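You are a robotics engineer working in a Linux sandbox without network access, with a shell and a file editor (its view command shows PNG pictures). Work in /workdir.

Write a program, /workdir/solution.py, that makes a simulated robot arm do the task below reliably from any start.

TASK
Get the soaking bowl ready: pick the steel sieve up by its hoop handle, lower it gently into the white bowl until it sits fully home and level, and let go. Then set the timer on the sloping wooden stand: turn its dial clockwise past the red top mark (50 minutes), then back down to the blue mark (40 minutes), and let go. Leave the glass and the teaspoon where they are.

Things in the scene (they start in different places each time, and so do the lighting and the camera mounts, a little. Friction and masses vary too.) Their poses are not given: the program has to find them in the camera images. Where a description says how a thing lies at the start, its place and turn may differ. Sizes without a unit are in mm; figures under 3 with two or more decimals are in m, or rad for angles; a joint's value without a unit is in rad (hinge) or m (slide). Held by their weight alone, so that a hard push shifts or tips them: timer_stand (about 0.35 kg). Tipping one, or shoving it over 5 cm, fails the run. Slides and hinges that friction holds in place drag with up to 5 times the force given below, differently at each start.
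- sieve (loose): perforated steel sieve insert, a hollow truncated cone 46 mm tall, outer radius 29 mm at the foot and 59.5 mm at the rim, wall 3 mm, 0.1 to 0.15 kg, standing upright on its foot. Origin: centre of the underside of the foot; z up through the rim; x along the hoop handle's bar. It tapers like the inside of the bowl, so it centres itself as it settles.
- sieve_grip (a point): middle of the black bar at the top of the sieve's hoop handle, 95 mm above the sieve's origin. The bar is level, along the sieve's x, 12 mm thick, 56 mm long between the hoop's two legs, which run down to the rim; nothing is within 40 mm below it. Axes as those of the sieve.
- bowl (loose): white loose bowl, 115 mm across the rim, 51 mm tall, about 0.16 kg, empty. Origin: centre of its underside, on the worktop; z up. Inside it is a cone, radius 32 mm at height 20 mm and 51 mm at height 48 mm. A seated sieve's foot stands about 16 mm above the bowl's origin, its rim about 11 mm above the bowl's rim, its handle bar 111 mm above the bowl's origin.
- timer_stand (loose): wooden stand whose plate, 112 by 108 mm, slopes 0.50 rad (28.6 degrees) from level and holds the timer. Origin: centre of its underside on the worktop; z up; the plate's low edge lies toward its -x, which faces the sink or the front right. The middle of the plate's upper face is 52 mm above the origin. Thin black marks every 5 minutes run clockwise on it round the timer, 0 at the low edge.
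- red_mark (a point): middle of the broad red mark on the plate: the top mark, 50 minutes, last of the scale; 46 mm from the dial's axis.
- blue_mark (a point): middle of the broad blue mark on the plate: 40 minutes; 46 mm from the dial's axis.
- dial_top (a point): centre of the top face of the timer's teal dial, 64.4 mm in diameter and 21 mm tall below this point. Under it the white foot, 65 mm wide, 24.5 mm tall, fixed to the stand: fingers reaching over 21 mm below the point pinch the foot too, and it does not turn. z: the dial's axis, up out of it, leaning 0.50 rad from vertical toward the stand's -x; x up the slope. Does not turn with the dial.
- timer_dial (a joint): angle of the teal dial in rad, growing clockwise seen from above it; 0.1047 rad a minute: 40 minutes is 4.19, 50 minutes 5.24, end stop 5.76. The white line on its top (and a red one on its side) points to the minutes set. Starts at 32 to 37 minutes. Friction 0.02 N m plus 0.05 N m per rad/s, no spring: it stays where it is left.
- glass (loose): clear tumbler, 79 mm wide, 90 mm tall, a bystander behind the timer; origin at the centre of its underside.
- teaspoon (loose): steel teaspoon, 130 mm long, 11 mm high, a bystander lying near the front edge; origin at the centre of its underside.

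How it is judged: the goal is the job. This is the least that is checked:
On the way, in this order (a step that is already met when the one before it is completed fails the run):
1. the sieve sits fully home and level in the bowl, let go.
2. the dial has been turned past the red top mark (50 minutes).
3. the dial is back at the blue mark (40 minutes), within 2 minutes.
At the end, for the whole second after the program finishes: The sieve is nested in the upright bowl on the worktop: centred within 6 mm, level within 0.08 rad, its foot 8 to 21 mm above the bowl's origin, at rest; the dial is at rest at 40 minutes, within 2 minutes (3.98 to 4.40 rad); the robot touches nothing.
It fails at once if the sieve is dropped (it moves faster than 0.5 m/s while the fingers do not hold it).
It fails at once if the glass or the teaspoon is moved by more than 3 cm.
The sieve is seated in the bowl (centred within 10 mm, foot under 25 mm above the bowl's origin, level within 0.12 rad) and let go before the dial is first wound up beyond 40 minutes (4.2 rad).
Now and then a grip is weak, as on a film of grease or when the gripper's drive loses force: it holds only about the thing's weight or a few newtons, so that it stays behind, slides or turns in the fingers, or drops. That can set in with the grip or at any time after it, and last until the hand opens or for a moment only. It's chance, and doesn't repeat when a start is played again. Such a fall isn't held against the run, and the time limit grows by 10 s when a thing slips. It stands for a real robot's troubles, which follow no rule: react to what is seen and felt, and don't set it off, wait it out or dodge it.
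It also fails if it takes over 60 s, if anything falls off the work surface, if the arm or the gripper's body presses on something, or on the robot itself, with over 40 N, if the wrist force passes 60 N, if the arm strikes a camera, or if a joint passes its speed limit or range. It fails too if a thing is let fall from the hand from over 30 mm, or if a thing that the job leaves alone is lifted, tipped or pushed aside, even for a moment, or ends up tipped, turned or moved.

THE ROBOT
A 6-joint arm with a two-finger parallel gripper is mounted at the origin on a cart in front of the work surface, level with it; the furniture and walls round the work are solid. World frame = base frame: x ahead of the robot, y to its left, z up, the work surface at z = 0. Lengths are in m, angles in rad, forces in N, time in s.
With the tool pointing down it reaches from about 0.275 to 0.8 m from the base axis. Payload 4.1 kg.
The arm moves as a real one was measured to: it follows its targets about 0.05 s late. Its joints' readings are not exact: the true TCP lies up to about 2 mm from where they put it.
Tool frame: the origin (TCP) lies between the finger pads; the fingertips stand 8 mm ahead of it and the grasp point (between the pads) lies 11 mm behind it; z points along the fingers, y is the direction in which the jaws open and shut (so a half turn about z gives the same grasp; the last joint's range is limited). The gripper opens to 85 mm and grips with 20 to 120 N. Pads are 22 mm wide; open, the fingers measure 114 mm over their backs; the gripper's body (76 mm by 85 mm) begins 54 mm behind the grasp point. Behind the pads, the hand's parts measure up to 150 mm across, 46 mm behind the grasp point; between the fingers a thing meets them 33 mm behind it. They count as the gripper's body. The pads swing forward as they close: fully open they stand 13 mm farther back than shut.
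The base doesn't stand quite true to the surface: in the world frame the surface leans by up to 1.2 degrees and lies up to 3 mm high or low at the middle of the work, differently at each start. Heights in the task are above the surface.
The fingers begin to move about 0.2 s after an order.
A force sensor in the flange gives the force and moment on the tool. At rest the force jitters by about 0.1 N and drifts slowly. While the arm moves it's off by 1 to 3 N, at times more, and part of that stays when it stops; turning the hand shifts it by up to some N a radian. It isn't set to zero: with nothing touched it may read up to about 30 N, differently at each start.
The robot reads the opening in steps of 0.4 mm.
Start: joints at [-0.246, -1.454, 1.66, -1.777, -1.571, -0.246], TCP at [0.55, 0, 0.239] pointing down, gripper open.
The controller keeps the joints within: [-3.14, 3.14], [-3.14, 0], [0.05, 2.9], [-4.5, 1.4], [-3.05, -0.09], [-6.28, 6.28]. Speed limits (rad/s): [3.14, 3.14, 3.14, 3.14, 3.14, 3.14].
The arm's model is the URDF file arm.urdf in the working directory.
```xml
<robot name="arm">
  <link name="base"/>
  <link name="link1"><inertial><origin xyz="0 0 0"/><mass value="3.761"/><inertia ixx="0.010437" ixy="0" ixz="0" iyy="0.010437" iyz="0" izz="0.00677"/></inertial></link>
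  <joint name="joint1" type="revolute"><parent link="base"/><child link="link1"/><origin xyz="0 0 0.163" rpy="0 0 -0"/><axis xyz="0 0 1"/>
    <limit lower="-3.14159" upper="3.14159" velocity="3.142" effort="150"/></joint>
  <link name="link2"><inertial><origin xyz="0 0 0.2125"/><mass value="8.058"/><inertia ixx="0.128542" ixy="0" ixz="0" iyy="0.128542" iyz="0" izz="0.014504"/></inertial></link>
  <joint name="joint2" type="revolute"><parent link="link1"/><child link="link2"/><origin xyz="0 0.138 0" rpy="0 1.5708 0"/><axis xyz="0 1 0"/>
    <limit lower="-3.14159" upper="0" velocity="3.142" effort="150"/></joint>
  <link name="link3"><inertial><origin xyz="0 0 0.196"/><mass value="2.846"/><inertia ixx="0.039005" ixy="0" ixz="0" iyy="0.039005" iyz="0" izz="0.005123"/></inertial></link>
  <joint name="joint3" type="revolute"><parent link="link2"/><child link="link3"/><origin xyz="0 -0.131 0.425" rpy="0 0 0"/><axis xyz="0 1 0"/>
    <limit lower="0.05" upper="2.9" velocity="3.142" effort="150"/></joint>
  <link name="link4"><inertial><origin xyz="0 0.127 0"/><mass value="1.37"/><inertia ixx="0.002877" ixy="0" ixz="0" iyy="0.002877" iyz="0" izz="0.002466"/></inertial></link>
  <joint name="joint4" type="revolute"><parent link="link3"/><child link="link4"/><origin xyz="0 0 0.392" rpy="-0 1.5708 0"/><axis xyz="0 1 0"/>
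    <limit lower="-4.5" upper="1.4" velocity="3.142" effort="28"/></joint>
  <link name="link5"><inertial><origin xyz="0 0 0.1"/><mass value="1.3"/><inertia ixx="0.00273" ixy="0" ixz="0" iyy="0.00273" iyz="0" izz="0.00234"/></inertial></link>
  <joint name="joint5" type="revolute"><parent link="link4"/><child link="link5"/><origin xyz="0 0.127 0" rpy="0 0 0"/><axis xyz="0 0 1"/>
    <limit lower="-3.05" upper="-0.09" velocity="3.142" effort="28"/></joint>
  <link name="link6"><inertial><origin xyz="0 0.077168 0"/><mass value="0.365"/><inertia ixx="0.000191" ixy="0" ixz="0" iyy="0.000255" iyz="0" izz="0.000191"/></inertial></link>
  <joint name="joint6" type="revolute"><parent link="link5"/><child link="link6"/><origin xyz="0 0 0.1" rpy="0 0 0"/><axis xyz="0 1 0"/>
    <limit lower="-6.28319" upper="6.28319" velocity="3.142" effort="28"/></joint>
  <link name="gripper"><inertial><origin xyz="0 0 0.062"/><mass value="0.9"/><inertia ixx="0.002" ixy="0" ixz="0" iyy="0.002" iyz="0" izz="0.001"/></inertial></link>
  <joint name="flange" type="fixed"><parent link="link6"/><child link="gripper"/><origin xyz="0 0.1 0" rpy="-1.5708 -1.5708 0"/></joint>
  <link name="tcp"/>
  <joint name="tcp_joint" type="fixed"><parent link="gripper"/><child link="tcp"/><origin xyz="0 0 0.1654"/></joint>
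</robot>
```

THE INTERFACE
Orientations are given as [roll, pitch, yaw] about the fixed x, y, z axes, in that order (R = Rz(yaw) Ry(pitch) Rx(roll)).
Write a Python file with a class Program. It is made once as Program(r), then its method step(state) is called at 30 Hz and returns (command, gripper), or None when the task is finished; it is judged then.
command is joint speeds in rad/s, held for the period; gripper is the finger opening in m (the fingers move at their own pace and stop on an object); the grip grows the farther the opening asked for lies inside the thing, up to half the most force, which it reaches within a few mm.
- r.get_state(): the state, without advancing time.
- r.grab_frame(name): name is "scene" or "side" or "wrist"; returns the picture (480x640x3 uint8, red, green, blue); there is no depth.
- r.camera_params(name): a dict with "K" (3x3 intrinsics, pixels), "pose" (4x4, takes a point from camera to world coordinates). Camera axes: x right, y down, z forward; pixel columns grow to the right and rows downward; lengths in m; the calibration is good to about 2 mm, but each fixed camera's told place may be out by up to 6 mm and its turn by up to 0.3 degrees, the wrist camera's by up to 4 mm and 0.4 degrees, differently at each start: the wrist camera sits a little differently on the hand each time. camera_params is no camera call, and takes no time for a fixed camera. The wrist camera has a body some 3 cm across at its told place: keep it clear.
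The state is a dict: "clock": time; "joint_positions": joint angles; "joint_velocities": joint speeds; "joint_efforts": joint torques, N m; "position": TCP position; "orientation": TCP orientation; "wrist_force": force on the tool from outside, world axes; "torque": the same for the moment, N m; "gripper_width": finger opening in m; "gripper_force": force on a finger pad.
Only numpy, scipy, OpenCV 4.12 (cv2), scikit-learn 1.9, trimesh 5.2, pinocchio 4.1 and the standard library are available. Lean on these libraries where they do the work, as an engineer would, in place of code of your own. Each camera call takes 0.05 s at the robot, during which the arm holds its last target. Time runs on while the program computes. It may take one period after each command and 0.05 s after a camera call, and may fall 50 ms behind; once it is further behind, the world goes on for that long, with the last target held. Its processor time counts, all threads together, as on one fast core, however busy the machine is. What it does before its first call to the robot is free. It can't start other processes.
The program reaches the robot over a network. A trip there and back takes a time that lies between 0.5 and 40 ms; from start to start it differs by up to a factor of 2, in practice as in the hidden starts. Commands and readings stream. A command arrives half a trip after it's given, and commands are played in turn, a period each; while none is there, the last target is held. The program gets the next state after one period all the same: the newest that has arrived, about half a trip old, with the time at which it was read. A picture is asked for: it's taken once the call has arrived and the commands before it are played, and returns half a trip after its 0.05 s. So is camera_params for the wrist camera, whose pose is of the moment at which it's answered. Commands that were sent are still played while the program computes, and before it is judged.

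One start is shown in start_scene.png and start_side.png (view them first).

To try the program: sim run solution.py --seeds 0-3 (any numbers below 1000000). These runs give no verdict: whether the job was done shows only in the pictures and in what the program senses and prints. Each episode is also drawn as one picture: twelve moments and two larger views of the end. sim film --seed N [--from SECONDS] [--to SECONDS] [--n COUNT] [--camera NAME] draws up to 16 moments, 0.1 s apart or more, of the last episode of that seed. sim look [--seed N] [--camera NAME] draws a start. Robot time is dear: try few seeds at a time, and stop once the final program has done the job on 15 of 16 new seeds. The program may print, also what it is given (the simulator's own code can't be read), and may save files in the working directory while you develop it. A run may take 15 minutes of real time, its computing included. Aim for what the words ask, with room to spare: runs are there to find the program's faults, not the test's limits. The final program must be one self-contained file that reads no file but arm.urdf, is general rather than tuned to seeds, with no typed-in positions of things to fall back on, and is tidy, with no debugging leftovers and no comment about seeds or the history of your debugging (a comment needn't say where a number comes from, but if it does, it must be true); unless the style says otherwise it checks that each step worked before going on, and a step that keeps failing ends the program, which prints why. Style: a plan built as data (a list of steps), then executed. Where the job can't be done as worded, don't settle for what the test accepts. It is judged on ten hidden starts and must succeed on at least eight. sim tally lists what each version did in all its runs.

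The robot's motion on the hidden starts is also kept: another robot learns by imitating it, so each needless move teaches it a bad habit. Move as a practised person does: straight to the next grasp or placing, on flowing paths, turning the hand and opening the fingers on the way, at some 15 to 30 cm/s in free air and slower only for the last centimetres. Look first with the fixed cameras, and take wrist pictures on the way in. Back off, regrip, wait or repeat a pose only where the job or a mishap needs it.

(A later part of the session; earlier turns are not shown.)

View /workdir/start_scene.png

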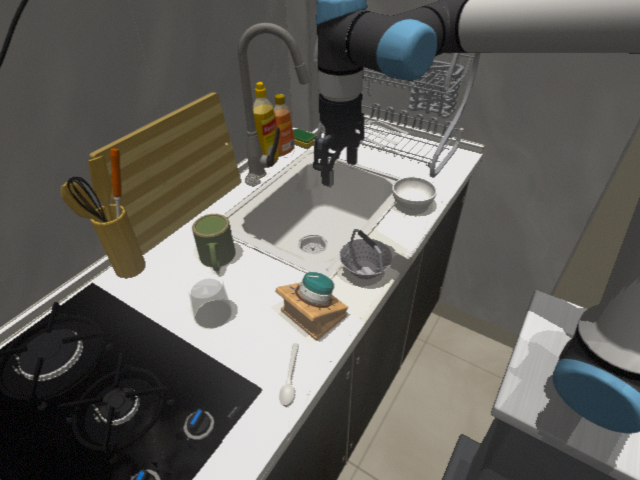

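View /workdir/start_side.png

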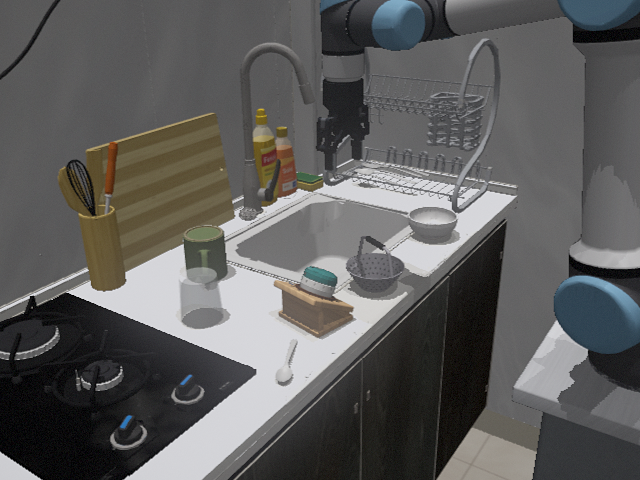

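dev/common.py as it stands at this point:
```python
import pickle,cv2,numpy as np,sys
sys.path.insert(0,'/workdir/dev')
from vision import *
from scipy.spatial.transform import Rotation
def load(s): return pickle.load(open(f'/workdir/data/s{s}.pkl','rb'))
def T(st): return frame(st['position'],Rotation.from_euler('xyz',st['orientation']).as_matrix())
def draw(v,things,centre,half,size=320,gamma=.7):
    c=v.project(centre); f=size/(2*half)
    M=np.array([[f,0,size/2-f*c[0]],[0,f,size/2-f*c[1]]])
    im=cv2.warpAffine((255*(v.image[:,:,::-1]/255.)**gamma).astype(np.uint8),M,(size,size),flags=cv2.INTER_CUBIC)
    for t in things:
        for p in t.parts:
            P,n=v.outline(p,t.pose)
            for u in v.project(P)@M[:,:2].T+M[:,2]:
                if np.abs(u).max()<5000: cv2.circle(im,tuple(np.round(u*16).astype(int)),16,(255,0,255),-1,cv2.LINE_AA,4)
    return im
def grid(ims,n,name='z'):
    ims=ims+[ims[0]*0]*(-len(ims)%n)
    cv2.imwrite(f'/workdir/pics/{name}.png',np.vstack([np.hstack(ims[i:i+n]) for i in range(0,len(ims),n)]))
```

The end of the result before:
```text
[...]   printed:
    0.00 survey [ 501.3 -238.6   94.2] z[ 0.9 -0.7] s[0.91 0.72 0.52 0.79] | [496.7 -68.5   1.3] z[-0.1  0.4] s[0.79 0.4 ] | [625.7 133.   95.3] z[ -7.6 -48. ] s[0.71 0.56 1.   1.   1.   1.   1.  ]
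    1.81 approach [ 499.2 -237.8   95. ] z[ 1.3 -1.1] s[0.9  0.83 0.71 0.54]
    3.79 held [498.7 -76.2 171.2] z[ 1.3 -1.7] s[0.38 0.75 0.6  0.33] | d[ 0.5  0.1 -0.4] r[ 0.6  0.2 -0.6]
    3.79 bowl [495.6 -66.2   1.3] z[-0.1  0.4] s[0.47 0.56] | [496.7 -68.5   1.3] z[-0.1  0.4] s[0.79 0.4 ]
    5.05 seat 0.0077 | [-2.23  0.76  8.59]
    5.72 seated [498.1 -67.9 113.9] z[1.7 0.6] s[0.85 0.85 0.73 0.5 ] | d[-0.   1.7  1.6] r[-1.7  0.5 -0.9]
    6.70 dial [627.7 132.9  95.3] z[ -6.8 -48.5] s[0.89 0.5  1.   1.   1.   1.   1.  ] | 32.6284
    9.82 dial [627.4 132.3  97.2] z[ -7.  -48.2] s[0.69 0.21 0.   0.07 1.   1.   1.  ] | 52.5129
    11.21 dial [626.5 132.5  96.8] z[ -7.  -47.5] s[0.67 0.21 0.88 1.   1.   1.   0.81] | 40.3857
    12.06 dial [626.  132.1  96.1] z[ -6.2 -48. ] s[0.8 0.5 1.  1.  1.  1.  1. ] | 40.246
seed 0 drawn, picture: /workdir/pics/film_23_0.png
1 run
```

```bash
cd /workdir/dev; cat > show.py <<'E'
from common import *
np.set_printoptions(precision=1,suppress=True,linewidth=200)
L=pickle.load(open(f'../data/run{sys.argv[1]}.pkl','rb'))
ims=[]
P={'sieve':SIEVE,'bowl':BOWL,'timer':TIMER}
for i,(im,K,pose,t) in enumerate(L['pics']):
    if i==0: continue
    v=View(im,K,pose,1); th=[Thing(P[n[3][0]],n[2][0],0) for n in L['notes'] if n[1]==i and n[2]]
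    x=draw(v,th,apply(pose,np.array([0,.02,.2])),190,480); cv2.putText(x,'%.2f'%t,(5,20),0,.7,(0,0,255),2); ims.append(x)
grid(ims[:16],4)
S=L['states']; t=np.array([s[0]['clock'] for s in S]); pos=np.array([s[0]['position'] for s in S])
sp=np.linalg.norm(np.gradient(pos,t,axis=0),axis=1)
tq=np.array([T(s[0])[:3,:3].T@s[0]['torque'] for s in S])
rows=[('speed',[sp],0,.4),('F',np.array([s[1] for s in S]).T,-15,15),('torque tool',(tq-tq[0]).T,-1,1),('width',[[s[0]['gripper_width'] for s in S],[s[2] for s in S],[s[0]['gripper_force']/1000 for s in S]],0,.09)]
W=1900;img=np.full((220*len(rows),W,3),255,np.uint8)
for k,(n,ys,lo,hi) in enumerate(rows):
    for sec in range(int(t[-1])+1): x=int(sec/t[-1]*W); cv2.line(img,(x,220*k),(x,220*k+220),(220,220,220)); cv2.putText(img,str(sec),(x,220*k+215),0,.4,(0,0,0))
    for f in(0,.25,.5,.75): cv2.line(img,(0,int(220*(k+f))),(W,int(220*(k+f))),(220,220,220) if f else (0,0,0))
    cv2.putText(img,f'{n} {lo}..{hi}',(5,220*k+15),0,.5,(0,0,0))
    for y,c in zip(ys,((0,0,255),(0,150,0),(255,0,0))): cv2.polylines(img,[np.c_[t/t[-1]*W,220*(k+1-(np.array(y)-lo)/(hi-lo))].astype(np.int32)],False,c,1,cv2.LINE_AA)
cv2.imwrite('../pics/plot.png',img)
print('cpu',[(round(s[0]['clock'],2),round(s[3],3)) for s in S if s[3]>.01])
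if len(sys.argv)>2:
    for s in S:
        if float(sys.argv[2])<s[0]['clock']<float(sys.argv[3]): print('%.2f'%s[0]['clock'],s[0]['position']*1e3,s[1],'%.1f %.0f'%(s[0]['gripper_width']*1e3,s[0]['gripper_force']))
E
python show.py 0 4.2 5.6
```

View /workdir/pics/z.png

View /workdir/pics/plot.png

View /workdir/pics/film_23_0.png

```text
cpu [(0.0, 0.406), (1.81, 0.021), (3.79, 0.028), (5.72, 0.027), (6.7, 0.033), (9.82, 0.042), (11.21, 0.03), (12.06, 0.029)]
4.22 [497.5 -69.6 123. ] [ 1.  -1.4 -1.1] 9.9 58
4.25 [497.4 -69.6 119.4] [ 0.7 -1.4 -1.3] 9.9 58
4.28 [497.4 -69.6 116.1] [-0.2  0.4 -0.4] 9.9 58
4.32 [497.4 -69.6 113.2] [-0.2  0.4 -0.4] 9.9 58
4.35 [497.3 -69.6 110.8] [-0.1 -0.4 -0.5] 9.9 58
4.38 [497.3 -69.6 109. ] [-0.4  0.1 -0.1] 9.9 58
4.42 [497.3 -69.6 107.8] [0.1 0.3 0.1] 9.9 58
4.45 [497.3 -69.6 107.1] [0.3 0.2 0.3] 9.9 58
4.48 [497.3 -69.6 106.7] [0.1 0.  0.6] 9.9 58
4.52 [497.4 -69.7 106.4] [-0.  -0.2  0.3] 9.9 58
4.55 [497.4 -69.7 106.1] [0.2 0.1 0.4] 9.9 58
4.58 [497.4 -69.7 105.9] [ 0.1 -0.1  0.2] 9.9 58
4.62 [497.4 -69.7 105.5] [-0.3 -0.4  0.1] 9.9 58
4.65 [497.4 -69.7 105.2] [0.  0.  0.1] 9.9 58
4.68 [497.4 -69.7 104.9] [-0.5 -0.5  0.6] 9.9 58
4.72 [497.4 -69.7 104.5] [-0.2 -0.1  0.3] 9.9 58
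4.75 [497.4 -69.7 104.2] [-0.1 -0.5  0.5] 9.9 58
4.78 [497.4 -69.7 103.9] [-0.4 -0.2  0.1] 9.9 58
4.82 [497.4 -69.7 103.6] [-0.7 -0.   0.6] 9.9 58
4.85 [497.4 -69.7 103.2] [-0.6 -0.4  0.5] 9.9 58
4.88 [497.4 -69.7 102.9] [-0.6 -0.1  0.6] 9.9 58
4.92 [497.4 -69.7 102.6] [-0.4  0.2  0.8] 9.9 58
4.95 [497.4 -69.7 102.2] [-0.5  0.2  0.5] 9.9 58
4.98 [497.4 -69.7 101.9] [-0.5  0.1  0.4] 9.9 58
5.02 [497.4 -69.7 101.6] [-1.1 -0.1  2.1] 9.9 59
5.05 [497.5 -69.7 101.4] [-2.2  0.8  8.6] 9.9 59
5.08 [497.7 -69.8 101.3] [-2.5  1.  11.4] 9.9 60
5.12 [497.7 -69.8 101.3] [-2.7  0.9 10.6] 9.9 59
5.15 [497.7 -69.8 101.3] [-2.7  0.9  9.7] 9.9 59
5.18 [497.7 -69.8 101.3] [-2.3  1.   9.3] 9.9 59
5.22 [497.7 -69.8 101.3] [-2.4  0.7  9.5] 9.9 59
5.25 [497.7 -69.8 101.3] [-2.6  0.4  9.2] 9.9 59
5.28 [497.7 -69.8 101.2] [ 0.  -0.2  1.3] 13.5 0
5.32 [497.6 -69.7 101.1] [-0.3 -0.2  1.2] 18.4 0
5.35 [497.5 -69.7 101. ] [0.  0.2 1.3] 23.4 0
5.38 [497.4 -69.7 101.5] [0.1 0.1 0.2] 28.3 0
5.42 [497.3 -69.6 103. ] [-0.3  0.1 -0.9] 33.3 0
5.45 [497.2 -69.6 105.9] [-0.4 -0.1 -0.1] 38.2 0
5.48 [497.2 -69.6 110. ] [-0.2 -0.5 -0.3] 43.2 0
5.52 [497.2 -69.6 115.2] [-0.7 -0.9  0.9] 45.0 0
5.55 [497.3 -69.6 121.2] [-0.   0.2  1.5] 45.0 0
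5.58 [497.4 -69.7 127.7] [-0.5 -0.2  1.2] 45.0 0
```

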